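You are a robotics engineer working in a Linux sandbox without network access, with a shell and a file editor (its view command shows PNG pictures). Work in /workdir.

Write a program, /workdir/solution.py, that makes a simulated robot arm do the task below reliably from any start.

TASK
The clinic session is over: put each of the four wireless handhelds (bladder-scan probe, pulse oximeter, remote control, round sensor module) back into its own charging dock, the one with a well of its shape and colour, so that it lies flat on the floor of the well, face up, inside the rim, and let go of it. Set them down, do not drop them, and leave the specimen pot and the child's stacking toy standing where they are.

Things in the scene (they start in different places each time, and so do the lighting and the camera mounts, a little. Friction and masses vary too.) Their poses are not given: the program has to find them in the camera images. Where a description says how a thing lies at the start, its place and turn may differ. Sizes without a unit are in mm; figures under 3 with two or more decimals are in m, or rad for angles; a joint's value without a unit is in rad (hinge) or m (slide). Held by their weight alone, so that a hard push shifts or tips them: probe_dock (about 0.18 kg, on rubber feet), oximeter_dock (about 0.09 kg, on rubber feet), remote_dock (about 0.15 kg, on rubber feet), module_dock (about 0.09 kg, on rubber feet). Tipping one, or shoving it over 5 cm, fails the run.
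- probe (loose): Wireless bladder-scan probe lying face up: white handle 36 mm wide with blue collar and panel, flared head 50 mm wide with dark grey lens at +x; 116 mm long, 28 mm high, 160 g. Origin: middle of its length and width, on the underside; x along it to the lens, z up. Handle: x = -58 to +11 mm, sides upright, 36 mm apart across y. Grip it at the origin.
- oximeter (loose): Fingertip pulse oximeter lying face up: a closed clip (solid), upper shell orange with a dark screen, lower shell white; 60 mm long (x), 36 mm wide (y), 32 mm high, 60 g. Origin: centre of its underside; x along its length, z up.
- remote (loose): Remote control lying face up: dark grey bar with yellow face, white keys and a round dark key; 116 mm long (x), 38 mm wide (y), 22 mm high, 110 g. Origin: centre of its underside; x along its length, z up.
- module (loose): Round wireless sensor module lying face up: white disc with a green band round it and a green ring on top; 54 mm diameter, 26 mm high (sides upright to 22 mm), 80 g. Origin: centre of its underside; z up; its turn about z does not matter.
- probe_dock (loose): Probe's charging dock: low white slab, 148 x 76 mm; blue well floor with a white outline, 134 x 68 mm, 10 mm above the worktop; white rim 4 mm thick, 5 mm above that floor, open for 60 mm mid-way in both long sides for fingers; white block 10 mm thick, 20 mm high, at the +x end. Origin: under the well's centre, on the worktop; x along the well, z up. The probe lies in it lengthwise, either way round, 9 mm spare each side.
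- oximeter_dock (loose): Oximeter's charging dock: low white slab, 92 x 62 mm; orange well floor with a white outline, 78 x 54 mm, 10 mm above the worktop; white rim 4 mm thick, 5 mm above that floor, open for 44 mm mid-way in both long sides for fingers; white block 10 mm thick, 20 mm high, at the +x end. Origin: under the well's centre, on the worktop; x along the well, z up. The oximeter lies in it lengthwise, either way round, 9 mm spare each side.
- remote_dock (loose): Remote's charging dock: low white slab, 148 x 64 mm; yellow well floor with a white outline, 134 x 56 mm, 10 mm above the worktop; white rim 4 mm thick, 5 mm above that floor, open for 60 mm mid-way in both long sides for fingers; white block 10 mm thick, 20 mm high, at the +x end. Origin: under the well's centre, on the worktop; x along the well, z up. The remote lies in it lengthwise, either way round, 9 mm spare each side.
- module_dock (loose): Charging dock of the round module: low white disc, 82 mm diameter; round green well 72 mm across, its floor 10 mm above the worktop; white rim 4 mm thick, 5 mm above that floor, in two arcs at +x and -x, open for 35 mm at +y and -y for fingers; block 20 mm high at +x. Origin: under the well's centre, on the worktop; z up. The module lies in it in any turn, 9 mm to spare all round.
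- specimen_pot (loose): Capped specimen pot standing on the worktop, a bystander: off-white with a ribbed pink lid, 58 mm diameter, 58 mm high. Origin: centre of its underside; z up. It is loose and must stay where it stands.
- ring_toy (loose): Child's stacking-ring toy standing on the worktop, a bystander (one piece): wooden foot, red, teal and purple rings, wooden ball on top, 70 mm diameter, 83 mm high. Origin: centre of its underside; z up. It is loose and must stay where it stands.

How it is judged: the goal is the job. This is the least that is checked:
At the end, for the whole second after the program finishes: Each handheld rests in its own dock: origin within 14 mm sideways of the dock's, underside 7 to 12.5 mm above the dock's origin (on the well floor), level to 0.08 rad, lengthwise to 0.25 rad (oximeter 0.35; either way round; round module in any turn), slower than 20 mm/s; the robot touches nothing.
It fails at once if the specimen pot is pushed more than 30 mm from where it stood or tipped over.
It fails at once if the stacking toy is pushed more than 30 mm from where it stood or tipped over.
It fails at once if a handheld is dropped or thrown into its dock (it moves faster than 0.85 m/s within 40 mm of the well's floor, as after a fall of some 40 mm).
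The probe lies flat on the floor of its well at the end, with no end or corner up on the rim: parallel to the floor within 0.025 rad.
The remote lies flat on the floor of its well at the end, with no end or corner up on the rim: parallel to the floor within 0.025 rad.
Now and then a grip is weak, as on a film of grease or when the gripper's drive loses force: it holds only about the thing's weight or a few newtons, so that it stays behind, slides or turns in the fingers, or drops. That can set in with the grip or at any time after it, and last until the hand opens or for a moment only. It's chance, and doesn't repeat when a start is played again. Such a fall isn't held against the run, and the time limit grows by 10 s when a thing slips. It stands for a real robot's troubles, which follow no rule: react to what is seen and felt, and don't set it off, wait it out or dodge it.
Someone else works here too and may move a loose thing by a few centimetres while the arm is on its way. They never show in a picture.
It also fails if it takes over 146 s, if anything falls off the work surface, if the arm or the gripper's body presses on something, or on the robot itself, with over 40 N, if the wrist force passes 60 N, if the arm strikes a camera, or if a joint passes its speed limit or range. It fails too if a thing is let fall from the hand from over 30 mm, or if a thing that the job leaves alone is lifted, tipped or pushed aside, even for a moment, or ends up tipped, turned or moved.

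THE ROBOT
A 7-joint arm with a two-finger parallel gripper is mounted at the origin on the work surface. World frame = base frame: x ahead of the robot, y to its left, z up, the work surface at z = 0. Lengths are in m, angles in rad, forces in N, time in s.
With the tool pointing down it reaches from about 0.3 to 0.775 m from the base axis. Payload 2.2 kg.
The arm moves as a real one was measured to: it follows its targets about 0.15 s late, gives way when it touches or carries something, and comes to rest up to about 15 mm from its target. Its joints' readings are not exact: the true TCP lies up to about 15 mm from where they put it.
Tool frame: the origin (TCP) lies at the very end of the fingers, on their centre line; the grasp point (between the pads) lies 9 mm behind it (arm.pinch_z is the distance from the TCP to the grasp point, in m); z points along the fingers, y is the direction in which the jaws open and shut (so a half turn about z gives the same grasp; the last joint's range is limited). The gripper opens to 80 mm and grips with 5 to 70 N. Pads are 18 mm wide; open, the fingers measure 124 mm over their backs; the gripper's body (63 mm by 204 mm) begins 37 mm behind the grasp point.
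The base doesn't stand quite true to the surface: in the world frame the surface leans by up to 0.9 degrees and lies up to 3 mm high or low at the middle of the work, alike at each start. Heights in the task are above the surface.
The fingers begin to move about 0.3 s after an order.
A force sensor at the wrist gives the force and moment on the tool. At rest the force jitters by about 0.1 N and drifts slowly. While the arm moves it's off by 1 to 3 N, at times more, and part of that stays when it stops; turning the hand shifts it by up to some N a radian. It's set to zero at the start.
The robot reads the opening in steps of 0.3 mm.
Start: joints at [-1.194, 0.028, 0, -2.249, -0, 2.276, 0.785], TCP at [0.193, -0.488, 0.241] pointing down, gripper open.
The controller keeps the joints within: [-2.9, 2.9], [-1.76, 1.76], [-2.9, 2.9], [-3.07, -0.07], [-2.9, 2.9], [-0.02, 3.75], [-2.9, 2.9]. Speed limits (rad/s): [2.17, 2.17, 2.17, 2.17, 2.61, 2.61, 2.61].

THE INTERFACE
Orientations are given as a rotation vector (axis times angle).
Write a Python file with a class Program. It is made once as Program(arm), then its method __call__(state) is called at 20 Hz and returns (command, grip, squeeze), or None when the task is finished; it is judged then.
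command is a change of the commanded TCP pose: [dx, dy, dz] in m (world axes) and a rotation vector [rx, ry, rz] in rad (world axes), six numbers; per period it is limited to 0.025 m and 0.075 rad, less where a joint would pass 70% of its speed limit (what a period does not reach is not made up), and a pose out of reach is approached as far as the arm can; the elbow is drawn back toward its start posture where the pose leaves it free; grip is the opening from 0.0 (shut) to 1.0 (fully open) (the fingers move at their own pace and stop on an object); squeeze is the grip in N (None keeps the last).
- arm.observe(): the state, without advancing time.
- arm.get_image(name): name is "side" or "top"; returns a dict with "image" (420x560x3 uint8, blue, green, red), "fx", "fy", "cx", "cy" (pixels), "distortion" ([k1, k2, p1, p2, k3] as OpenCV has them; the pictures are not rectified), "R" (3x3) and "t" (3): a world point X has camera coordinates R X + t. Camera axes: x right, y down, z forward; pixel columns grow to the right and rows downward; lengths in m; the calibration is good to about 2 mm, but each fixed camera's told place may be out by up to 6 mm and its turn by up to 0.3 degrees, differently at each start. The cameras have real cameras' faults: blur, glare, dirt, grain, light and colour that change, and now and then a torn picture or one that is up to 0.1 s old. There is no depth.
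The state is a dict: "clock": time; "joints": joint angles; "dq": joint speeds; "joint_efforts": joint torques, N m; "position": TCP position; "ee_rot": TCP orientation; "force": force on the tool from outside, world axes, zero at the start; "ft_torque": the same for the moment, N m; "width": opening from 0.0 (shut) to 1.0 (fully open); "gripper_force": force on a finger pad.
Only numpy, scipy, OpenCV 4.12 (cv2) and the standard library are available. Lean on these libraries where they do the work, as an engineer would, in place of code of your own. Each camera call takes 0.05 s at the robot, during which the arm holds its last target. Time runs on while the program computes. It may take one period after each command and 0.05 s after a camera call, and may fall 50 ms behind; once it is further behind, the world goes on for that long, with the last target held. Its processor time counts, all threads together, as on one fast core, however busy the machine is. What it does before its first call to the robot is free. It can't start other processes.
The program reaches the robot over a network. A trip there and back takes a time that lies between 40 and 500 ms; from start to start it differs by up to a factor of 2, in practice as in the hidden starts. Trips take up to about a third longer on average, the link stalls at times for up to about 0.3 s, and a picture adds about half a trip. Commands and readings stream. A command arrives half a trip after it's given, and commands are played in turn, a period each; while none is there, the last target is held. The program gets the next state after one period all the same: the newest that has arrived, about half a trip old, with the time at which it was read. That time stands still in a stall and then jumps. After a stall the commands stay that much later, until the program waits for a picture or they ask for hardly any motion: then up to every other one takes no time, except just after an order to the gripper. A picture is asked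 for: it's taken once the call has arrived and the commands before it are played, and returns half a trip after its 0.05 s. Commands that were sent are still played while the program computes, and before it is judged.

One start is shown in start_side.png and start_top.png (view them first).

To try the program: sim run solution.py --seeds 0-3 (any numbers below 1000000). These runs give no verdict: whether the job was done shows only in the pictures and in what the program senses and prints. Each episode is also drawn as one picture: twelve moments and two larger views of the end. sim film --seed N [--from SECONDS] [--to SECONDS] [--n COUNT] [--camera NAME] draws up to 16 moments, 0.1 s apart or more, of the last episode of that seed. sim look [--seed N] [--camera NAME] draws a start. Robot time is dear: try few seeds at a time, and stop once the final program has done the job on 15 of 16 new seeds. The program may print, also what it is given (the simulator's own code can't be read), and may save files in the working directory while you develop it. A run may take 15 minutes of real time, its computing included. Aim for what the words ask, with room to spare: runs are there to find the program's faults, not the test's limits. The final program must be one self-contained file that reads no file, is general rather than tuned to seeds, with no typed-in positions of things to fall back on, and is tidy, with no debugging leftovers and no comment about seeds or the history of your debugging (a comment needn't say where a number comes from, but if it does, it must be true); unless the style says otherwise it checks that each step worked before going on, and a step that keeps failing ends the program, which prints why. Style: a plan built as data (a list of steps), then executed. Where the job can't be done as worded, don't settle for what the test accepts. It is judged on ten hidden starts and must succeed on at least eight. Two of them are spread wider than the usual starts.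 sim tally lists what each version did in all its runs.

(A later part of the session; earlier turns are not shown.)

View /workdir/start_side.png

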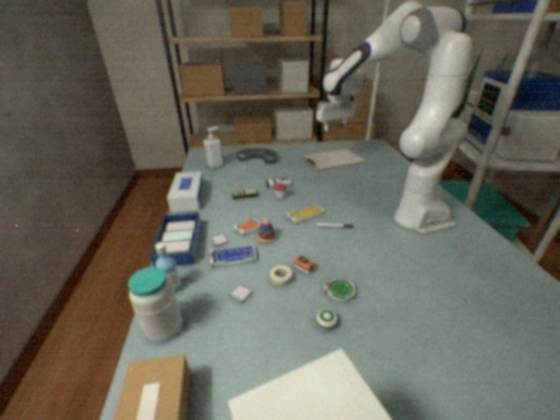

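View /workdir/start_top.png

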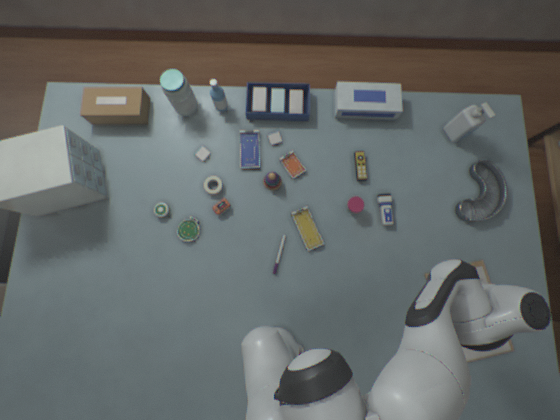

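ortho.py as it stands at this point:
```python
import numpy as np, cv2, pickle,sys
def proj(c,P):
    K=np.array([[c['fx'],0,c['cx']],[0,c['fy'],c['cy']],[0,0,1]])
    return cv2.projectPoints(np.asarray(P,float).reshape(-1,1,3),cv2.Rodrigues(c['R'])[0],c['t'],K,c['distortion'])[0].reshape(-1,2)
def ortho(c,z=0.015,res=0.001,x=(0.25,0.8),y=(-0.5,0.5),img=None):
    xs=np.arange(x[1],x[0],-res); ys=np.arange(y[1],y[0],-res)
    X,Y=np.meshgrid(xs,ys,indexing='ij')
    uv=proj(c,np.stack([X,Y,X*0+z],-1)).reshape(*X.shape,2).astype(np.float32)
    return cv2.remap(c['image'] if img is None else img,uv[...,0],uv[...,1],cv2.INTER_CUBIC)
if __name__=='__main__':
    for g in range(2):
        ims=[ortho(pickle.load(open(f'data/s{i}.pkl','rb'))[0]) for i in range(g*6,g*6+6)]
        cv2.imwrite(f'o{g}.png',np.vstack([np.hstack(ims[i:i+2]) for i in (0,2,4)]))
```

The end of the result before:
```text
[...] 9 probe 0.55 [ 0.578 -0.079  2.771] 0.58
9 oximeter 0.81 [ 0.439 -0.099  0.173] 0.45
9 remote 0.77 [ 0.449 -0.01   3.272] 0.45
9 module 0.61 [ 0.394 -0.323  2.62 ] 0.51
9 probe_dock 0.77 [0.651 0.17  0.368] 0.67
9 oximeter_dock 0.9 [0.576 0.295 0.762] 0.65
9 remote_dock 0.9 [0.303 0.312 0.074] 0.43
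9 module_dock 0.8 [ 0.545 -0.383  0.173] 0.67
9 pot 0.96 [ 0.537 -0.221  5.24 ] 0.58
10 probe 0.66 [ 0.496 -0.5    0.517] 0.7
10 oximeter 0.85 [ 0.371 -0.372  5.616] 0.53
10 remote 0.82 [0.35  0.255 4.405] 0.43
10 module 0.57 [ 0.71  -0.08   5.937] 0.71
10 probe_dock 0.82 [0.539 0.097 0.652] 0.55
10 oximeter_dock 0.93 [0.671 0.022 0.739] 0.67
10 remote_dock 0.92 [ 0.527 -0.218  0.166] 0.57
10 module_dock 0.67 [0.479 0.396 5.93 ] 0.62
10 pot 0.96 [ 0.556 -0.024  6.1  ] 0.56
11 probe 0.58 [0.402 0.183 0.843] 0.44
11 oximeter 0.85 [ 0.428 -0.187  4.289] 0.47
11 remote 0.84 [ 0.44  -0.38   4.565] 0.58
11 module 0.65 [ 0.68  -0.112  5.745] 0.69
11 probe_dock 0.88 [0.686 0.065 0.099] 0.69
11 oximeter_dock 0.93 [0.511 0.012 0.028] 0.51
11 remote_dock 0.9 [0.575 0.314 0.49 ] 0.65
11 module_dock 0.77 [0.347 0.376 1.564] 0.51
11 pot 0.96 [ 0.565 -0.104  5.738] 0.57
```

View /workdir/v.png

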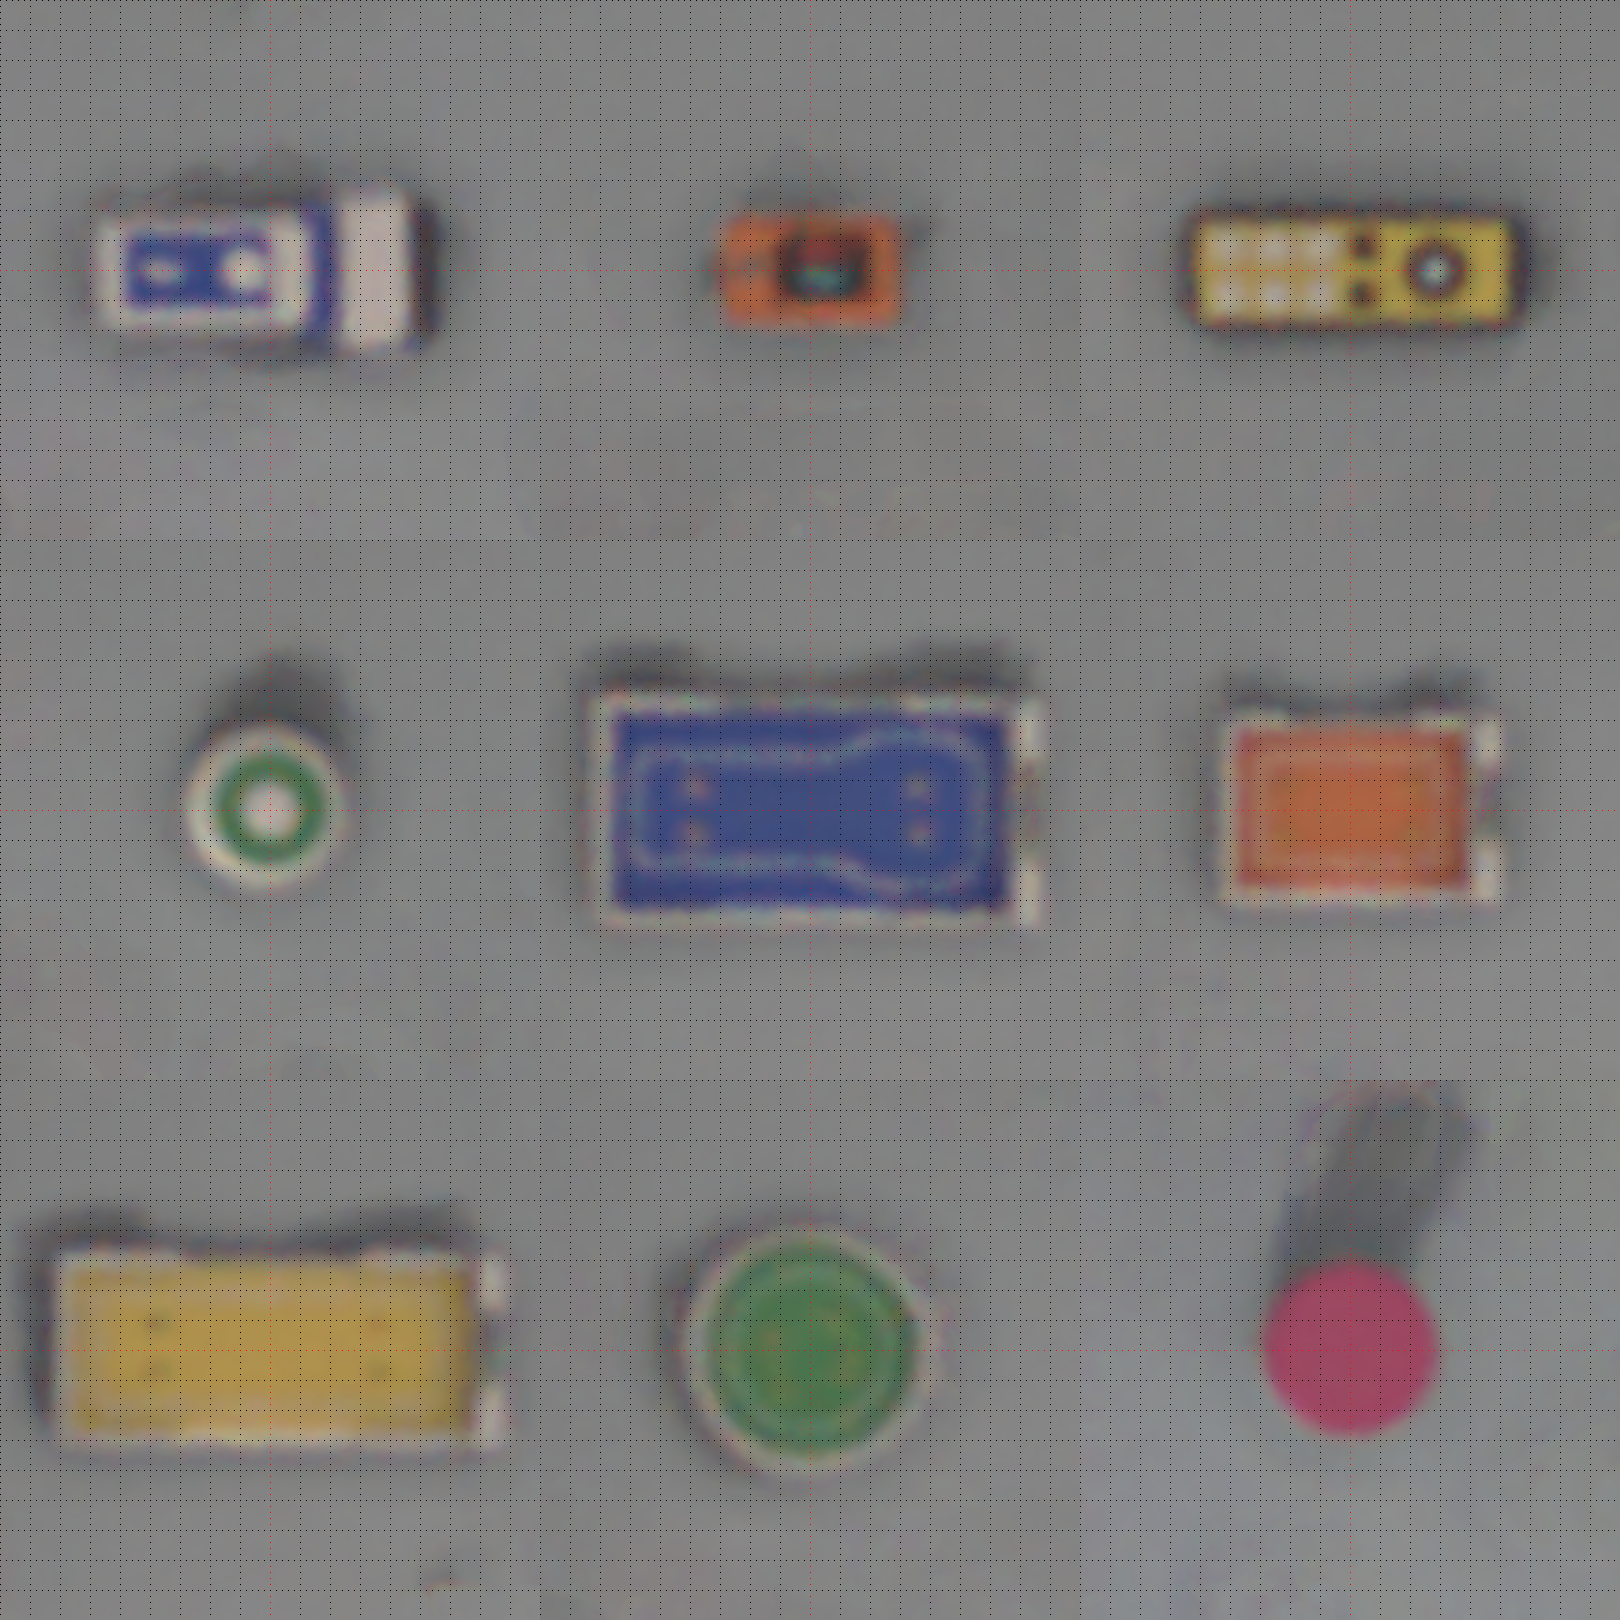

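```bash
cd /workdir; cat > part1.py <<'E'
"""Put four handhelds back into their charging docks.

Things are found by drawing simple models of them and fitting the drawings to the pictures.
The errors of the joint readings, the camera mounts and the worktop are estimated as the work
goes on, from the dark cap on the wrist, from touches and from where things come to lie.
The job itself is a list of steps (see make_plan) that Program.execute works through.
"""
from collections import Counter, deque, namedtuple
from itertools import permutations, product

import cv2
import numpy as np
from scipy.ndimage import map_coordinates
from scipy.optimize import fsolve, least_squares
from scipy.spatial.transform import Rotation

cv2.setNumThreads(1)
MM = 1e-3

# ---------------------------------------------------------------------------------------------
# Geometry
# ---------------------------------------------------------------------------------------------


def wrap(angle, period=2 * np.pi):
    return (angle + period / 2) % period - period / 2


def frame(x=0.0, y=0.0, z=0.0, yaw=0.0, pitch=0.0, roll=0.0):
    """Homogeneous transform: a shift, then turns about z, y and x."""
    (cz, cy, cx), (sz, sy, sx) = np.cos([yaw, pitch, roll]), np.sin([yaw, pitch, roll])
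    return np.array([[cz * cy, cz * sy * sx - sz * cx, cz * sy * cx + sz * sx, x],
                     [sz * cy, sz * sy * sx + cz * cx, sz * sy * cx - cz * sx, y],
                     [-sy, cy * sx, cy * cx, z],
                     [0.0, 0.0, 0.0, 1.0]])


def coordinates(T):
    """The inverse of frame()."""
    return np.array([*T[:3, 3], np.arctan2(T[1, 0], T[0, 0]), -np.arcsin(T[2, 0]),
                     np.arctan2(T[2, 1], T[2, 2])])


def apply(T, points):
    return points @ T[:3, :3].T + T[:3, 3]


def corners(box):
    return np.array(list(product(*zip(*box))))


# ---------------------------------------------------------------------------------------------
# The things: prisms in mm, listed in drawing order; colours are BGR relative to the worktop's
# ---------------------------------------------------------------------------------------------

WHITE, SHADED, DARK = (1.3, 1.38, 1.52), (1.1, 1.15, 1.25), (0.36, 0.36, 0.42)
BLUE, ORANGE, YELLOW = (1.02, 0.56, 0.47), (0.46, 0.74, 1.42), (0.55, 1.16, 1.4)
GREEN, PINK, WOOD = (0.58, 0.96, 0.56), (0.76, 0.52, 1.25), (0.7, 0.98, 1.35)
RED, TEAL, PURPLE = (0.4, 0.38, 0.95), (0.72, 0.66, 0.42), (0.7, 0.4, 0.6)


def rect(x0, x1, y0, y1=None):
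    y0, y1 = (-y0, y0) if y1 is None else (y0, y1)
    return np.array([[x0, y0], [x1, y0], [x1, y1], [x0, y1]], float)


def disc(radius, x=0.0, y=0.0):
    a = np.linspace(0, 2 * np.pi, 20, endpoint=False)
    return np.c_[x + radius * np.cos(a), y + radius * np.sin(a)]


def prism(outline, z0, z1, top, side=None):
    points = np.vstack([np.c_[outline, np.full(len(outline), z)] for z in (z0, z1)]) * MM
    return points, tuple(100 * c for c in top), tuple(100 * c for c in side or top)


def decal(outline, z, colour):
    return prism(outline, z, z, colour)


def oblong_dock(length, width, gap, colour):
    """A dock from the half sizes of its well and of the gaps in its rim."""
    rims = [rect(a, b, y, y + 4) for a, b in ((-length, -gap), (gap, length))
            for y in (-width - 4, width)] + [rect(-length - 4, -length, width + 4)]
    return [prism(rect(-length - 4, length + 10, width + 4), 0, 10, WHITE, SHADED),
            decal(rect(-length, length, width), 10, colour),
            *(prism(rim, 10, 15, WHITE, SHADED) for rim in rims),
            prism(rect(length, length + 10, width + 4), 10, 20, WHITE, SHADED),
            decal(rect(length + 3, length + 7, 14), 20, DARK)]


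SHAPES = {
    "probe": [prism(rect(-58, 12, 18), 0, 28, WHITE, SHADED),
              prism(np.array([[12, -19], [23, -24], [23, 24], [12, 19]]), 0, 28, BLUE),
              prism(rect(48, 58, 23), 2, 25, DARK),
              prism(rect(23, 48, 25), 0, 28, WHITE, SHADED),
              decal(rect(-48, 1, 12.5), 28, BLUE), decal(disc(7, -9), 28, WHITE),
              decal(rect(-42, -30, 2.5), 28, WHITE)],
    "oximeter": [prism(rect(-29, 29, 17), 0, 15, SHADED), prism(rect(-30, 30, 18), 15, 32, ORANGE),
                 decal(rect(-11, 19, 11.5), 32, DARK), decal(rect(-3, 11, -6, -1), 32, TEAL)],
    "remote": [prism(rect(-58, 58, 19), 0, 22, DARK), decal(rect(-54, 54, 16.5), 22, YELLOW),
               decal(disc(10.5, 28), 22, DARK), decal(disc(4.5, 28), 22, WHITE),
               *(decal(disc(4, 4, y), 22, DARK) for y in (-8, 8)),
               *(decal(rect(-46, -5, y, y + 8), 22, WHITE) for y in (-12, 4))],
    "module": [prism(disc(27), 0, 8, SHADED), prism(disc(27), 8, 15, GREEN),
               prism(disc(27), 15, 24, WHITE, SHADED),
               decal(disc(19), 26, GREEN), decal(disc(10), 26, WHITE)],
    "probe_dock": oblong_dock(67, 34, 30, BLUE),
    "oximeter_dock": oblong_dock(39, 27, 22, ORANGE),
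    "remote_dock": oblong_dock(67, 28, 30, YELLOW),
    "module_dock": [prism(disc(41), 0, 12, WHITE, SHADED), decal(disc(36), 11, GREEN),
                    prism(rect(36, 47, 17), 0, 20, WHITE, SHADED),
                    decal(rect(40, 44, 8), 20, DARK)],
    "pot": [prism(disc(25), 0, 44, SHADED), prism(disc(29), 44, 58, PINK)],
    "toy": [prism(disc(35), 0, 9, WOOD), prism(disc(32), 11, 25, RED),
            prism(disc(27), 27, 41, TEAL), prism(disc(22), 43, 57, PURPLE),
            prism(disc(9), 58, 65, WOOD), prism(disc(13), 65, 76, WOOD),
            prism(disc(8), 76, 83, WOOD)],
}
POINTS = {name: np.vstack([part[0] for part in parts]) for name, parts in SHAPES.items()}
BYSTANDERS = ("pot", "toy")
ROUND = ("module", "pot", "toy")
# Height of the point on a thing's axis that its look in a picture pins down best.
MARK = {"probe": 26 * MM, "oximeter": 28 * MM, "remote": 20 * MM, "module": 24 * MM,
        "pot": 54 * MM, "toy": 35 * MM, **{n: 11 * MM for n in SHAPES if n.endswith("_dock")}}
FLOOR = 10 * MM
SPARE = 9 * MM

# width between the pads, heights of the fingertips above the underside, shifts along the length
Handheld = namedtuple("Handheld", "width heights shifts")
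HANDHELDS = {
    "probe": Handheld(36 * MM, (8, 13), (0, -8, -16, -24, -32, -40, -46)),
    "oximeter": Handheld(36 * MM, (9, 16), (0, -8, 8, -16, 16)),
    "remote": Handheld(38 * MM, (6, 10), (0, -8, 8, -16, 16, -26, 26, -36, 36, -46, 46)),
    "module": Handheld(54 * MM, (7, 10), (0,)),
}


def dock_of(name):
    return name + "_dock"


# ---------------------------------------------------------------------------------------------
# The arm.  The "hand" frame is the tool frame turned over: x along the held thing, z up.
# ---------------------------------------------------------------------------------------------

LINKS = [frame(a, 0, 0, roll=twist * np.pi / 2) @ frame(z=d) for a, d, twist in
         ((0, 0.333, 0), (0, 0, -1), (0, 0.316, 1), (0.0825, 0, 1), (-0.0825, 0.384, -1),
          (0, 0, 1), (0.088, 0, 1))]
LAST_LINK_TO_HAND = frame(z=0.2192, yaw=-np.pi / 4, roll=np.pi)
OPENING = 80 * MM
# Capsules that cover the arm in a picture: link, one end, the other end, radius.
CAPSULES = [(0, (0, 0, -0.3), (0, 0, 0), 0.075), (1, (0, 0, -0.06), (0, 0, 0.06), 0.07),
            (1, (0, 0, 0), (0, -0.25, 0), 0.068), (3, (0, 0, -0.055), (0, 0, 0.055), 0.066),
            (2, (0, 0, -0.07), (0.0825, 0, 0), 0.066), (3, (0, 0, 0), (-0.0825, 0.11, 0), 0.066),
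            (4, (0, 0, -0.28), (0, 0, -0.2), 0.064), (4, (0, 0.03, -0.2), (0, 0.08, 0), 0.05),
            (4, (0, 0.07, 0), (0, -0.02, 0), 0.058), (6, (0, 0, -0.04), (0, 0, 0.08), 0.052),
            (6, (0, 0, 0.08), (0.045, 0.045, 0.08), 0.036)]
# The dark, slanted cap on top of the wrist, in the frame of link 6.
CAP_FRAME = frame(0.088, 0.07, 0.0, yaw=-0.4, roll=-np.pi / 2)
CAP_RADII = (0.029, 0.029)


def link_frames(joints):
    frames, T = [], np.eye(4)
    for link, angle in zip(LINKS, joints):
        T = T @ link @ frame(yaw=angle)
        frames.append(T)
    return frames


def gripper_boxes(gap):
    """Body, fingers and fingertips as (low corner, high corner) in the hand frame."""
    boxes = [((-0.0315, -0.102, 0.046), (0.0315, 0.102, 0.135))]
    for thickness, z0, z1 in ((0.022, 0.02, 0.046), (0.015, 0.0, 0.02)):
        for y in (gap / 2, -gap / 2 - thickness):
            boxes.append(((-0.01, y, z0), (0.01, y + thickness, z1)))
    return np.array(boxes)


def clearance(hand, boxes, points):
    """Least distance from boxes fixed in the hand to points in the world; negative if inside."""
    local = (points - hand[:3, 3]) @ hand[:3, :3]
    out = np.maximum(boxes[:, None, 0] - local, local - boxes[:, None, 1])
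    return (np.linalg.norm(np.maximum(out, 0), axis=2) + np.minimum(out.max(axis=2), 0)).min()


def upright_posture(radius, height):
    """Joints that hold the hand straight down over the x axis, the elbow up."""
    def joints(a):
        return np.array([0, a[0], 0, a[1], 0, a[0] - a[1], np.pi / 4])

    def miss(a):
        return (link_frames(joints(a))[-1] @ LAST_LINK_TO_HAND)[[0, 2], 3] - (radius, height)

    return joints(fsolve(miss, [0.3, -2.2]))


# ---------------------------------------------------------------------------------------------
# Calibration
# ---------------------------------------------------------------------------------------------

class Camera:
    def __init__(self, told, error):
        turn = cv2.Rodrigues(error[3:])[0]
        self.R, self.t = turn @ told["R"], turn @ told["t"] + error[:3]
        self.place = -self.R.T @ self.t
        self.K = np.array([[told["fx"], 0, told["cx"]], [0, told["fy"], told["cy"]], [0, 0, 1]])
        self.distortion = np.asarray(told["distortion"], float)

    def project(self, points):
        # cv2.projectPoints also works out Jacobians, which makes it too slow for whole maps.
        k1, k2, p1, p2, k3 = self.distortion
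        c = points @ self.R.T + self.t
        x, y = c[..., 0] / c[..., 2], c[..., 1] / c[..., 2]
        r2 = np.minimum(x * x + y * y, 1.5)
        radial = 1 + r2 * (k1 + r2 * (k2 + r2 * k3))
        u = x * radial + 2 * p1 * x * y + p2 * (r2 + 2 * x * x)
        v = y * radial + 2 * p2 * x * y + p1 * (r2 + 2 * y * y)
        return np.stack([u, v], -1) * self.K.diagonal()[:2] + self.K[:2, 2]

    def ray(self, pixel):
        x, y = cv2.undistortPoints(np.reshape(pixel, (1, 1, 2)), self.K, self.distortion).ravel()
        return self.R.T @ (x, y, 1.0)


# A thing as the top camera saw it.  Kept as a pixel, so that it follows the calibration.
Sighting = namedtuple("Sighting", "name pixel yaw base")


class Cell:
    """Arm, cameras and worktop for one guess at their errors."""

    SPREAD = np.r_[[0.005] * 7, ([3.5 * MM] * 3 + [0.0025] * 3) * 2, 2 * MM, 0.008, 0.008]

    def __init__(self, told, errors):
        self.offsets, top, side, self.lean = np.split(errors * self.SPREAD, [7, 13, 19])
        self.cameras = {"top": Camera(told["top"], top), "side": Camera(told["side"], side)}

    def links(self, joints):
        return link_frames(joints + self.offsets)

    def hand(self, joints):
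        return self.links(joints)[-1] @ LAST_LINK_TO_HAND

    def surface(self, x, y):
        return self.lean[0] + self.lean[1] * (x - 0.5) + self.lean[2] * y

    def height(self, point):
        return point[2] - self.surface(point[0], point[1])

    def lying(self, x, y, yaw, base=0.0):
        """The frame of a thing that lies flat, base above the worktop."""
        return frame(x, y, self.surface(x, y) + base, 0, -self.lean[1], self.lean[2]) @ frame(yaw=yaw)

    def mark(self, camera, name, T):
        return self.cameras[camera].project(apply(T, np.array([0, 0, MARK[name]])))

    def sight(self, name, T):
        return Sighting(name, self.mark("top", name, T), coordinates(T)[3], self.height(T[:3, 3]))

    def locate(self, sighting):
        top = self.cameras["top"]
        ray = top.ray(sighting.pixel)
        above = self.height(top.place) - sighting.base - MARK[sighting.name]
        x, y, _ = top.place + ray * above / (self.lean[1:] @ ray[:2] - ray[2])
        return self.lying(x, y, sighting.yaw, sighting.base)


class Calibration:
    """Robust least-squares estimate of the cell's errors from all that has been measured."""

    def __init__(self, told):
        self.told = told
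        self.errors = np.zeros(len(Cell.SPREAD))
        self.cell = Cell(told, self.errors)
        step = 0.1 * np.eye(len(self.errors))
        self.nominal, self.varied = self.cell, [Cell(told, e) for e in step]
        self.misfits, self.slopes = np.zeros(0), np.zeros((0, len(self.errors)))

    def add(self, misfit, sigma):
        """misfit(cell) would be zero, give or take sigma, for the true cell."""
        base = np.atleast_1d(misfit(self.nominal) / sigma)
        slope = np.array([(misfit(cell) / sigma - base) / 0.1 for cell in self.varied]).T
        self.misfits, self.slopes = np.r_[self.misfits, base], np.vstack([self.slopes, slope])
        for _ in range(8):
            weights = 1 / (1 + ((self.misfits + self.slopes @ self.errors) / 2.5) ** 2)
            weighted = self.slopes.T * weights
            self.errors = np.linalg.solve(weighted @ self.slopes + np.eye(len(self.errors)),
                                          -weighted @ self.misfits)
        self.cell = Cell(self.told, self.errors)


# ---------------------------------------------------------------------------------------------
# Vision
# ---------------------------------------------------------------------------------------------

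OPPONENT = np.array([[0, -1, 1], [-1, 0.5, 0.5], [0.15, 0.15, 0.15]], np.float32)
BLUR = {"top": 0.6, "side": 1.15}
FINE = 4
MAP_STEP = 4 * MM
MAP_X, MAP_Y = np.meshgrid(np.arange(0.1, 0.86, MAP_STEP), np.arange(-0.68, 0.68, MAP_STEP))
MAP_RADIUS, MAP_BEARING = np.hypot(MAP_X, MAP_Y), np.arctan2(MAP_Y, MAP_X)

Fit = namedtuple("Fit", "pose score seen")


def fill_hull(canvas, pixels, colour):
    cv2.fillConvexPoly(canvas, cv2.convexHull(np.int32(pixels * 16)), colour, cv2.LINE_8, 4)


def paint(canvas, name, pixels):
    """Draw a thing, given the pixels of its POINTS on the canvas."""
    start = 0
    for points, top, side in SHAPES[name]:
        part = pixels[start:start + len(points)]
        start += len(points)
        fill_hull(canvas, part, side)
        if top != side:
            fill_hull(canvas, part[len(points) // 2:], top)


def develop(canvas, blur):
    """Turn a finely drawn canvas into two colour channels and brightness, as a camera sees it."""
    small = cv2.resize(canvas, None, fx=1 / FINE, fy=1 / FINE, interpolation=cv2.INTER_AREA)
    return cv2.GaussianBlur(cv2.transform(np.float32(small) / 100, OPPONENT), (0, 0), blur)


def build_templates(name):
    """The thing from straight above at the map's scale, as (yaw, template) for many turns."""
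    size = 2 * int(np.linalg.norm(POINTS[name][:, :2], axis=1).max() / MAP_STEP) + 7
    turns = 1 if name in ROUND or name == "module_dock" else 24
    templates = []
    for yaw in np.arange(turns) * 2 * np.pi / turns:
        canvas = np.full((size * FINE, size * FINE, 3), 100, np.uint8)
        flat = apply(frame(yaw=yaw), POINTS[name])[:, :2]
        paint(canvas, name, (flat / MAP_STEP + size / 2) * FINE - 0.5)
        templates.append((yaw, develop(canvas, 0.8)))
    return templates


TEMPLATES = {name: build_templates(name) for name in SHAPES}


def arm_mask(cell, camera_name, joints, boxes, shape=(420, 560)):
    """Pixels that the arm, and boxes fixed in the hand, may hide."""
    camera, links = cell.cameras[camera_name], cell.links(joints)
    mask = np.zeros(shape, np.uint8)
    for link, a, b, radius in CAPSULES:
        ends = apply(links[link], np.array([a, b], float))
        depths = ends @ camera.R[2] + camera.t[2]
        balls = [end + disc(radius) @ camera.R[:2] for end in ends]
        if depths.min() > 0.1:
            fill_hull(mask, camera.project(np.vstack(balls)), 1)
    for box in boxes:
        fill_hull(mask, camera.project(apply(links[-1] @ LAST_LINK_TO_HAND, corners(box))), 1)
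    return cv2.dilate(mask, np.ones((5, 5), np.uint8)) > 0


def silhouette(camera, name, T, shape=(420, 560)):
    mask = np.zeros(shape, np.uint8)
    fill_hull(mask, camera.project(apply(T, POINTS[name])), 1)
    return mask > 0


class View:
    """One picture, with what is needed to find things in it."""

    def __init__(self, name, image, cell, hidden):
        self.name, self.cell, self.camera, self.hidden = name, cell, cell.cameras[name], hidden
        self.image = np.float32(image)
        work = (abs(MAP_RADIUS - 0.55) < 0.2) & (abs(MAP_BEARING) < 0.8)
        grid = np.c_[MAP_X[work], MAP_Y[work], np.zeros(work.sum())][::11]
        u, v = np.clip(np.int32(self.camera.project(grid)), 0, np.array(hidden.shape[::-1]) - 1).T
        worktop = np.median(self.image[v, u][~hidden[v, u]], axis=0)
        self.features = cv2.transform(self.image / np.maximum(worktop, 1), OPPONENT)

    def visible(self, name, T):
        """The share of a thing that the arm does not hide."""
        area = silhouette(self.camera, name, T, self.hidden.shape)
        return (area & ~self.hidden).sum() / max(area.sum(), 1)

    def draw(self, poses, origin, size):
        def distance(name):
            on_dock = self.cell.height(poses[name][:3, 3]) > FLOOR / 2
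            return np.linalg.norm(poses[name][:3, 3] - self.camera.place) - 0.07 * on_dock

        canvas = np.full((size[1] * FINE, size[0] * FINE, 3), 100, np.uint8)
        for name in sorted(poses, key=distance, reverse=True):
            pixels = self.camera.project(apply(poses[name], POINTS[name]))
            paint(canvas, name, (pixels - origin + 0.5) * FINE - 0.5)
        return develop(canvas, BLUR[self.name])

    def fit(self, name, start, scene, rounds=7):
        """Slide and turn a thing from start until the drawn scene best matches the picture.

        The score is the share of the mismatch around the thing that drawing it removes."""
        shape = self.hidden.shape
        area = silhouette(self.camera, name, start, shape)
        region = cv2.dilate(np.uint8(area), cv2.getStructuringElement(cv2.MORPH_ELLIPSE, (9, 9)))
        u, v, w, h = cv2.boundingRect(region)
        window = np.s_[v:v + h, u:u + w]
        use = (region[window] > 0) & ~self.hidden[window]
        if use.sum() < 40:
            return Fit(start, 0.0, 0.0)
        others = {}
        for other, T in scene.items():
            pixels = self.camera.project(apply(T, POINTS[other]))
            if other != name and (pixels.max(0) > (u, v)).all() and (pixels.min(0) < (u + w, v + h)).all():
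                others[other] = T
        # Around a thing, brightness mostly shows its shadow, so there it counts for less.
        weight = np.ones((use.sum(), 3), np.float32)
        weight[:, 2] = np.where(area[window], 1.0, 0.35)[use]

        def centred(values):
            return (values - (values * weight ** 2).sum(0) / (weight ** 2).sum(0)) * weight

        observed = centred(self.features[window][use])

        def mismatch(poses):
            drawn = centred(self.draw(poses, (u, v), (w, h))[use])
            cross, own = (drawn * observed).sum(0), (drawn * drawn).sum(0) + 1e-6
            colour, brightness = cross[:2].sum() / own[:2].sum(), cross[2] / own[2]
            gains = np.clip([colour, colour, brightness], (0.35, 0.35, 0.1), 2.5)
            return (observed - drawn * gains).ravel()

        def moved(step):
            T = start @ frame(yaw=step[2] * 0.025) if len(step) > 2 else start.copy()
            T[:2, 3] += step[:2] * MM
            return T

        def residual(step):
            return mismatch({**others, name: moved(step)})

        def jacobian(step):
            return np.array([residual(step + e) - residual(step - e)
                             for e in reach * np.eye(len(step))]).T / (2 * reach)

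        reach = 1.5 if self.name == "top" else 3.0
        step = np.zeros(2 if name in ROUND else 3)
        result = least_squares(residual, step, jacobian, loss="soft_l1", f_scale=0.1,
                               x_scale=8.0, max_nfev=rounds, ftol=2e-3)
        pose = moved(result.x)
        score = 1 - (result.fun ** 2).sum() / (mismatch(others) ** 2).sum()
        return Fit(pose, score, self.visible(name, pose))

    def flatten(self, picture, height):
        """Resample a picture onto the map of the worktop, height above it."""
        grid = np.stack([MAP_X, MAP_Y, self.cell.surface(MAP_X, MAP_Y) + height], -1)
        return cv2.remap(picture, np.float32(self.camera.project(grid)), None, cv2.INTER_LINEAR,
                         borderMode=cv2.BORDER_REPLICATE)

    def candidates(self, name, near=None, count=3):
        """Likely frames of a thing, best first, in the whole work area or near a point."""
        features = np.where(self.hidden[..., None], OPPONENT.sum(1), self.features)
        flat = self.flatten(features, MARK[name])
        allowed = (abs(MAP_RADIUS - 0.55) < 0.27) & (abs(MAP_BEARING) < 1.25)
        if near is not None:
            allowed = np.hypot(MAP_X - near[0], MAP_Y - near[1]) < 0.1
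        half = len(TEMPLATES[name][0][1]) // 2
        u, v, w, h = cv2.boundingRect(np.uint8(allowed))
        flat = cv2.copyMakeBorder(flat, *[half] * 4, cv2.BORDER_REPLICATE)
        patch = flat[v:v + h + 2 * half, u:u + w + 2 * half]
        scores = np.array([cv2.matchTemplate(patch, template, cv2.TM_CCOEFF_NORMED)
                           for _, template in TEMPLATES[name]])
        scores[:, ~allowed[v:v + h, u:u + w]] = -1
        found = []
        for _ in range(count):
            turn, row, column = np.unravel_index(scores.argmax(), scores.shape)
            at = (v + row, u + column)
            found.append((MAP_X[at], MAP_Y[at], TEMPLATES[name][turn][0]))
            scores[:, max(row - 5, 0):row + 6, max(column - 5, 0):column + 6] = -1
        return found

    def clutter(self, scene):
        """Points on whatever else stands out from the worktop by being bright or coloured."""
        known = self.hidden.copy()
        for name, T in scene.items():
            known |= silhouette(self.camera, name, T, known.shape)
        known = cv2.dilate(np.uint8(known), np.ones((7, 7), np.uint8))
        smooth = cv2.GaussianBlur(self.image, (0, 0), 1.0)
        ratio = smooth / np.maximum(cv2.medianBlur(np.uint8(smooth), 41), 1)
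        standing = np.uint8((ratio[..., 2] > 1.25) & (known == 0))
        found = self.flatten(standing, 12 * MM) > 0
        x, y = MAP_X[found], MAP_Y[found]
        return np.c_[x, y, self.cell.surface(x, y) + 22 * MM]

    def find_cap(self, joints):
        """The pixel of the centre of the cap on the wrist, or None if its outline is unclear."""
        cap = self.cell.links(joints)[5] @ CAP_FRAME
        a = np.linspace(0, 2 * np.pi, 48, endpoint=False)
        rim = self.camera.project(apply(cap, np.c_[np.c_[np.cos(a), np.sin(a)] * CAP_RADII, 0 * a]))
        along = np.roll(rim, -1, 0) - np.roll(rim, 1, 0)
        normals = along[:, ::-1] * (1, -1) / np.linalg.norm(along, axis=1, keepdims=True)
        normals *= np.sign(((rim - rim.mean(0)) * normals).sum())
        grey = cv2.GaussianBlur(self.image.mean(2), (0, 0), 0.7)

        def rise(pixels):
            inner, outer = (map_coordinates(grey, np.moveaxis(pixels + s * normals, -1, 0)[::-1],
                                            order=1, mode="nearest") for s in (-0.8, 0.8))
            return (outer - inner) / max(np.median(grey), 1)

        shifts = np.array(list(product(np.arange(-12.0, 12.5), repeat=2)))
        shift = shifts[np.clip(rise(rim + shifts[:, None]), -0.05, 0.12).sum(1).argmax()]
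        offsets = np.arange(-2.5, 2.55, 0.1)
        rises = rise(rim + shift + offsets[:, None, None] * normals)
        edge, clear = offsets[rises.argmax(0)], rises.max(0) > 0.06
        result = least_squares(lambda p: (normals @ p[:2] + p[2] - edge) * clear, np.zeros(3),
                               loss="cauchy", f_scale=0.3)
        self.dbg = (rim + shift + edge[:, None] * normals, clear & (abs(result.fun) < 1.0), normals)
        if (clear & (abs(result.fun) < 0.6)).mean() < 0.7 or abs(result.x[2]) > 1.0:
            return None
        return self.camera.project(cap[:3, 3]) + shift + result.x[:2]
E
cat > tv.py <<'E'
from part1 import *
import pickle,time,sys
q0=np.array([-1.194,0.031,0,-2.248,0,2.276,.785])
tiles=[];S={}
for i in range(12):
    ims=pickle.load(open(f'data/s{i}.pkl','rb')); cal=Calibration({'top':ims[0],'side':ims[1]}); cell=cal.cell
    V=[View(m['name'],m['image'],cell,arm_mask(cell,m['name'],q0,gripper_boxes(.08))) for m in ims[:6]]
    scene={}; t=time.process_time(); line=''
    for n in list(SHAPES)[::-1]:
        fs=[V[0].fit(n,cell.lying(*c),scene) for c in V[0].candidates(n)]
        fs.sort(key=lambda f:-f.score); f=V[0].fit(n,fs[0].pose,scene); scene[n]=f.pose
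        line+=f' {n[:3]}{n[-1]} {f.score:.2f}/{fs[1].score:.2f}'
    print(i,round(time.process_time()-t,2),line); S[i]=scene
    t=time.process_time()
    d=np.array([[coordinates(v.fit(n,scene[n],scene).pose)[:4]-coordinates(scene[n])[:4] for n in scene] for v in V[2::2]])
    print('   rep',round((time.process_time()-t)/2,2),(np.linalg.norm(d[...,:2],axis=2).max(0)*1e3).round(1),abs(d[...,3]).max(0).round(2))
    sf={n:V[1].fit(n,V[1].fit(n,scene[n],scene).pose,scene) for n in scene}
    sg={n:cell.sight(n,scene[n]) for n in scene}; px={n:cell.mark('side',n,sf[n].pose) for n in scene}
    for n in scene: cal.add(lambda c:c.mark('side',n,c.locate(sg[n]))-px[n],.4)
    c=cal.cell
    print('   side',np.round([f.score for f in sf.values()],2),' '.join('%.1f,%.1f'%tuple(c.mark('side',n,c.locate(sg[n]))-px[n]) for n in scene),c.lean.round(4),V[0].find_cap(q0))
    if i in(0,5,6,9):
      for v,sc in((V[0],scene),(V[1],{n:f.pose for n,f in sf.items()})):
        r1=[];r2=[]
        for n in sc:
            o=np.int32(cell.mark(v.name,n,sc[n]))-24
            inv=np.linalg.inv(OPPONENT)
            r1.append(cv2.transform(v.features[o[1]:o[1]+48,o[0]:o[0]+48],inv)); r2.append(cv2.transform(v.draw(sc,o,(48,48)),inv))
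        tiles+= [np.hstack(r1),np.hstack(r2)]
pickle.dump(S,open('data/scenes.pkl','wb'))
cv2.imwrite('v.png',cv2.resize(np.clip(np.vstack(tiles[:12])*130,0,255),None,fx=3.5,fy=3.5,interpolation=cv2.INTER_CUBIC))
E
python3 tv.py
```

View /workdir/v.png

```text
0 1.79  toyy 0.73/0.15 pott 0.92/0.43 modk 0.53/0.54 remk 0.86/0.86 oxik 0.88/0.40 prok 0.70/0.70 mode 0.40/0.00 reme 0.80/0.00 oxir 0.72/0.00 proe 0.20/0.20
   rep 0.06 [0.  0.1 0.  0.  0.  0.1 0.  0.  0.  0.1] [0.   0.   0.   0.   0.   0.   0.   0.   0.   0.01]
   side [0.81 0.91 0.83 0.94 0.95 0.92 0.6  0.91 0.89 0.32] -0.1,0.8 -0.1,-0.1 -0.5,-0.2 -0.1,-0.3 0.1,-0.3 -0.0,-0.1 -0.2,-0.6 0.1,-0.0 0.5,0.2 0.4,1.6 [-0.0002 -0.0091  0.0073] None
1 1.75  toyy 0.69/0.14 pott 0.92/0.46 modk 0.63/0.62 remk 0.89/0.89 oxik 0.90/0.37 prok 0.74/0.74 mode 0.45/-0.72 reme 0.77/0.01 oxir 0.65/-0.15 proe 0.61/0.19
   rep 0.06 [0.  0.  0.  0.  0.  0.  0.  0.  0.  0.1] [0. 0. 0. 0. 0. 0. 0. 0. 0. 0.]
   side [0.76 0.86 0.81 0.87 0.88 0.88 0.56 0.85 0.67 0.45] -0.2,1.6 0.2,0.2 0.3,0.1 -1.0,-0.5 0.2,-0.5 -0.0,-0.2 0.1,-0.1 0.1,0.0 0.3,-0.0 -0.2,0.5 [ 0.0003 -0.0026  0.0021] None
2 1.8  toyy 0.67/0.11 pott 0.90/0.35 modk 0.46/0.46 remk 0.83/0.83 oxik 0.84/-1.55 prok 0.62/0.62 mode 0.31/0.00 reme 0.71/0.00 oxir 0.63/-0.11 proe 0.45/0.15
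   rep 0.07 [0.  0.  0.4 0.1 0.2 0.1 0.2 0.2 0.  0. ] [0.   0.   0.01 0.   0.   0.01 0.   0.01 0.   0.  ]
   side [0.84 0.93 0.85 0.95 0.95 0.9  0.57 0.9  0.8  0.72] -0.6,1.1 -0.0,0.2 0.0,-0.0 0.0,-0.1 0.0,-0.2 0.0,-0.3 0.1,-0.4 0.3,-0.0 -0.0,-0.1 0.2,0.2 [-0.0005  0.0041  0.0035] None
3 2.49  toyy 0.65/0.11 pott 0.95/0.40 modk 0.61/0.61 remk 0.86/0.86 oxik 0.88/-0.00 prok 0.63/0.62 mode 0.50/-0.66 reme 0.75/-1.91 oxir 0.59/-0.07 proe 0.38/0.15
   rep 0.07 [0.2 0.  0.1 0.  0.  0.2 0.  0.  0.  0. ] [0. 0. 0. 0. 0. 0. 0. 0. 0. 0.]
   side [0.82 0.89 0.84 0.89 0.95 0.89 0.61 0.88 0.77 0.42] -0.6,1.6 -0.1,0.2 0.2,0.0 0.8,-0.1 -0.2,0.0 -0.2,0.2 -0.3,-0.1 0.2,-0.4 0.7,-0.4 -0.3,0.1 [-0.0002  0.0001 -0.003 ] None
4 1.96  toyy 0.74/0.03 pott 0.94/0.40 modk 0.55/0.56 remk 0.88/0.88 oxik 0.89/-0.00 prok 0.64/0.63 mode 0.35/-0.54 reme 0.78/0.00 oxir 0.69/-0.71 proe 0.38/0.19
   rep 0.06 [0.  0.  0.2 0.  0.  0.  0.  0.  0.  0. ] [0.   0.   0.02 0.   0.   0.   0.   0.   0.   0.  ]
   side [0.73 0.84 0.75 0.94 0.93 0.43 0.53 0.8  0.32 0.5 ] -0.3,0.7 0.4,0.3 -0.3,-0.1 0.3,0.1 -0.0,-0.0 0.2,-0.1 -0.1,-0.1 0.3,-0.3 0.2,-1.0 -0.6,0.2 [-0.0006 -0.0001  0.0052] None
5 2.32  toyy 0.65/0.08 pott 0.93/0.51 modk 0.62/0.61 remk 0.88/0.88 oxik 0.90/-2.74 prok 0.72/0.72 mode 0.46/0.00 reme 0.72/-2.17 oxir 0.67/-0.08 proe 0.40/0.17
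   rep 0.1 [0.  0.  0.  0.  0.1 0.  0.  0.  0.  0.1] [0.   0.   0.   0.   0.   0.   0.   0.   0.   0.01]
   side [0.79 0.89 0.49 0.95 0.94 0.9  0.63 0.84 0.78 0.47] -0.7,1.6 0.1,0.1 0.2,-0.2 0.1,-0.2 0.3,0.0 0.3,-0.1 -0.1,0.0 -0.1,-0.4 -0.1,0.1 -0.0,0.0 [-0.0002 -0.002   0.0058] None
6 2.17  toyy 0.73/0.15 pott 0.93/0.36 modk 0.56/0.56 remk 0.85/0.85 oxik 0.87/0.87 prok 0.66/0.66 mode 0.41/0.00 reme 0.75/0.00 oxir 0.66/-0.49 proe 0.41/0.02
   rep 0.06 [0.4 0.1 0.6 0.  0.3 0.  0.3 0.  0.  0.1] [0.   0.   0.05 0.   0.   0.   0.   0.   0.   0.01]
   side [0.76 0.87 0.79 0.9  0.94 0.92 0.33 0.89 0.85 0.22] -0.4,0.7 -0.2,0.7 0.1,-0.1 -0.0,-0.2 -0.3,-0.3 0.1,-0.1 -0.2,-0.4 0.2,-0.1 0.4,0.1 0.2,-0.0 [-0.0003  0.0009 -0.0047] None
7 2.0  toyy 0.74/0.08 pott 0.95/0.47 modk 0.57/0.57 remk 0.87/0.88 oxik 0.89/0.41 prok 0.76/0.67 mode 0.50/0.00 reme 0.72/0.00 oxir 0.65/0.00 proe 0.58/0.27
   rep 0.07 [0. 0. 0. 0. 0. 0. 0. 0. 0. 0.] [0. 0. 0. 0. 0. 0. 0. 0. 0. 0.]
   side [0.83 0.93 0.85 0.95 0.94 0.88 0.62 0.87 0.92 0.71] -0.6,0.4 -0.1,0.3 0.1,0.1 -0.3,-0.1 0.2,-0.4 0.3,-0.2 0.1,-0.1 -0.0,-0.2 0.0,0.0 0.1,0.1 [-0.0003 -0.0064 -0.0006] None
8 1.91  toyy 0.72/0.10 pott 0.95/0.39 modk 0.69/0.69 remk 0.89/0.90 oxik 0.89/0.41 prok 0.66/0.65 mode 0.49/-1.01 reme 0.77/0.00 oxir 0.65/-0.20 proe 0.29/-0.00
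   rep 0.06 [0.1 0.  0.  0.3 0.1 0.  0.  0.  0.1 0. ] [0. 0. 0. 0. 0. 0. 0. 0. 0. 0.]
   side [0.81 0.91 0.84 0.91 0.96 0.9  0.62 0.93 0.78 0.36] -0.6,1.0 -0.1,0.3 -0.0,-0.3 0.5,-0.3 0.2,-0.2 -0.1,0.2 -0.1,-0.2 0.2,-0.0 0.1,0.0 -0.1,-0.1 [ 0.0004 -0.0035  0.0022] None
9 1.79  toyy 0.62/0.10 pott 0.90/0.43 modk 0.61/0.61 remk 0.84/0.84 oxik 0.86/-2.02 prok 0.58/0.58 mode 0.33/-0.80 reme 0.70/0.01 oxir 0.62/-1.21 proe 0.46/0.09
   rep 0.08 [0.2 0.4 1.  0.5 0.6 0.1 1.  0.1 0.  0. ] [0.  0.  0.1 0.  0.  0.  0.  0.  0.  0. ]
   side [0.75 0.9  0.4  0.93 0.95 0.92 0.65 0.85 0.81 0.29] -0.6,1.0 0.0,0.0 -0.2,-0.3 0.2,0.2 -0.3,-0.5 -0.2,-0.4 0.4,-0.5 -0.1,-0.1 0.4,0.2 0.5,0.3 [-0.0007  0.0002  0.0052] None
10 1.99  toyy 0.74/0.16 pott 0.95/0.46 modk 0.46/0.46 remk 0.87/0.88 oxik 0.88/0.41 prok 0.70/0.71 mode 0.36/-0.32 reme 0.78/0.01 oxir 0.71/-1.30 proe 0.58/0.17
   rep 0.06 [0.  0.  0.1 0.  0.  0.  0.1 0.  0.  0.1] [0.   0.   0.01 0.   0.   0.   0.   0.   0.   0.  ]
   side [0.68 0.88 0.81 0.88 0.95 0.9  0.6  0.87 0.9  0.53] 0.2,0.7 0.1,0.1 -0.1,0.3 -0.3,-0.3 0.2,-0.4 -0.1,-0.0 -0.0,-0.5 -0.0,-0.2 0.5,-0.1 -0.3,0.6 [-0.0007 -0.0101  0.0014] None
11 1.79  toyy 0.66/0.04 pott 0.95/0.44 modk 0.58/0.58 remk 0.88/0.88 oxik 0.90/0.40 prok 0.84/0.84 mode 0.49/0.00 reme 0.76/0.32 oxir 0.75/-0.33 proe 0.44/-0.09
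   rep 0.06 [0.  0.  0.7 1.7 0.8 0.2 0.  0.  0.2 0. ] [0.   0.   0.08 0.   0.   0.   0.   0.   0.   0.  ]
   side [0.74 0.87 0.86 0.93 0.89 0.93 0.69 0.93 0.87 0.54] -0.1,1.2 0.0,0.5 0.1,-0.1 0.3,-0.3 -0.2,-0.4 0.0,-0.0 -0.1,-0.3 0.1,-0.4 0.0,0.1 -0.2,0.8 [ 0.     -0.008   0.0023] None
[ WARN:0@29.308] global loadsave.cpp:1063 imwrite_ Unsupported depth image for selected encoder is fallbacked to CV_8U.
```

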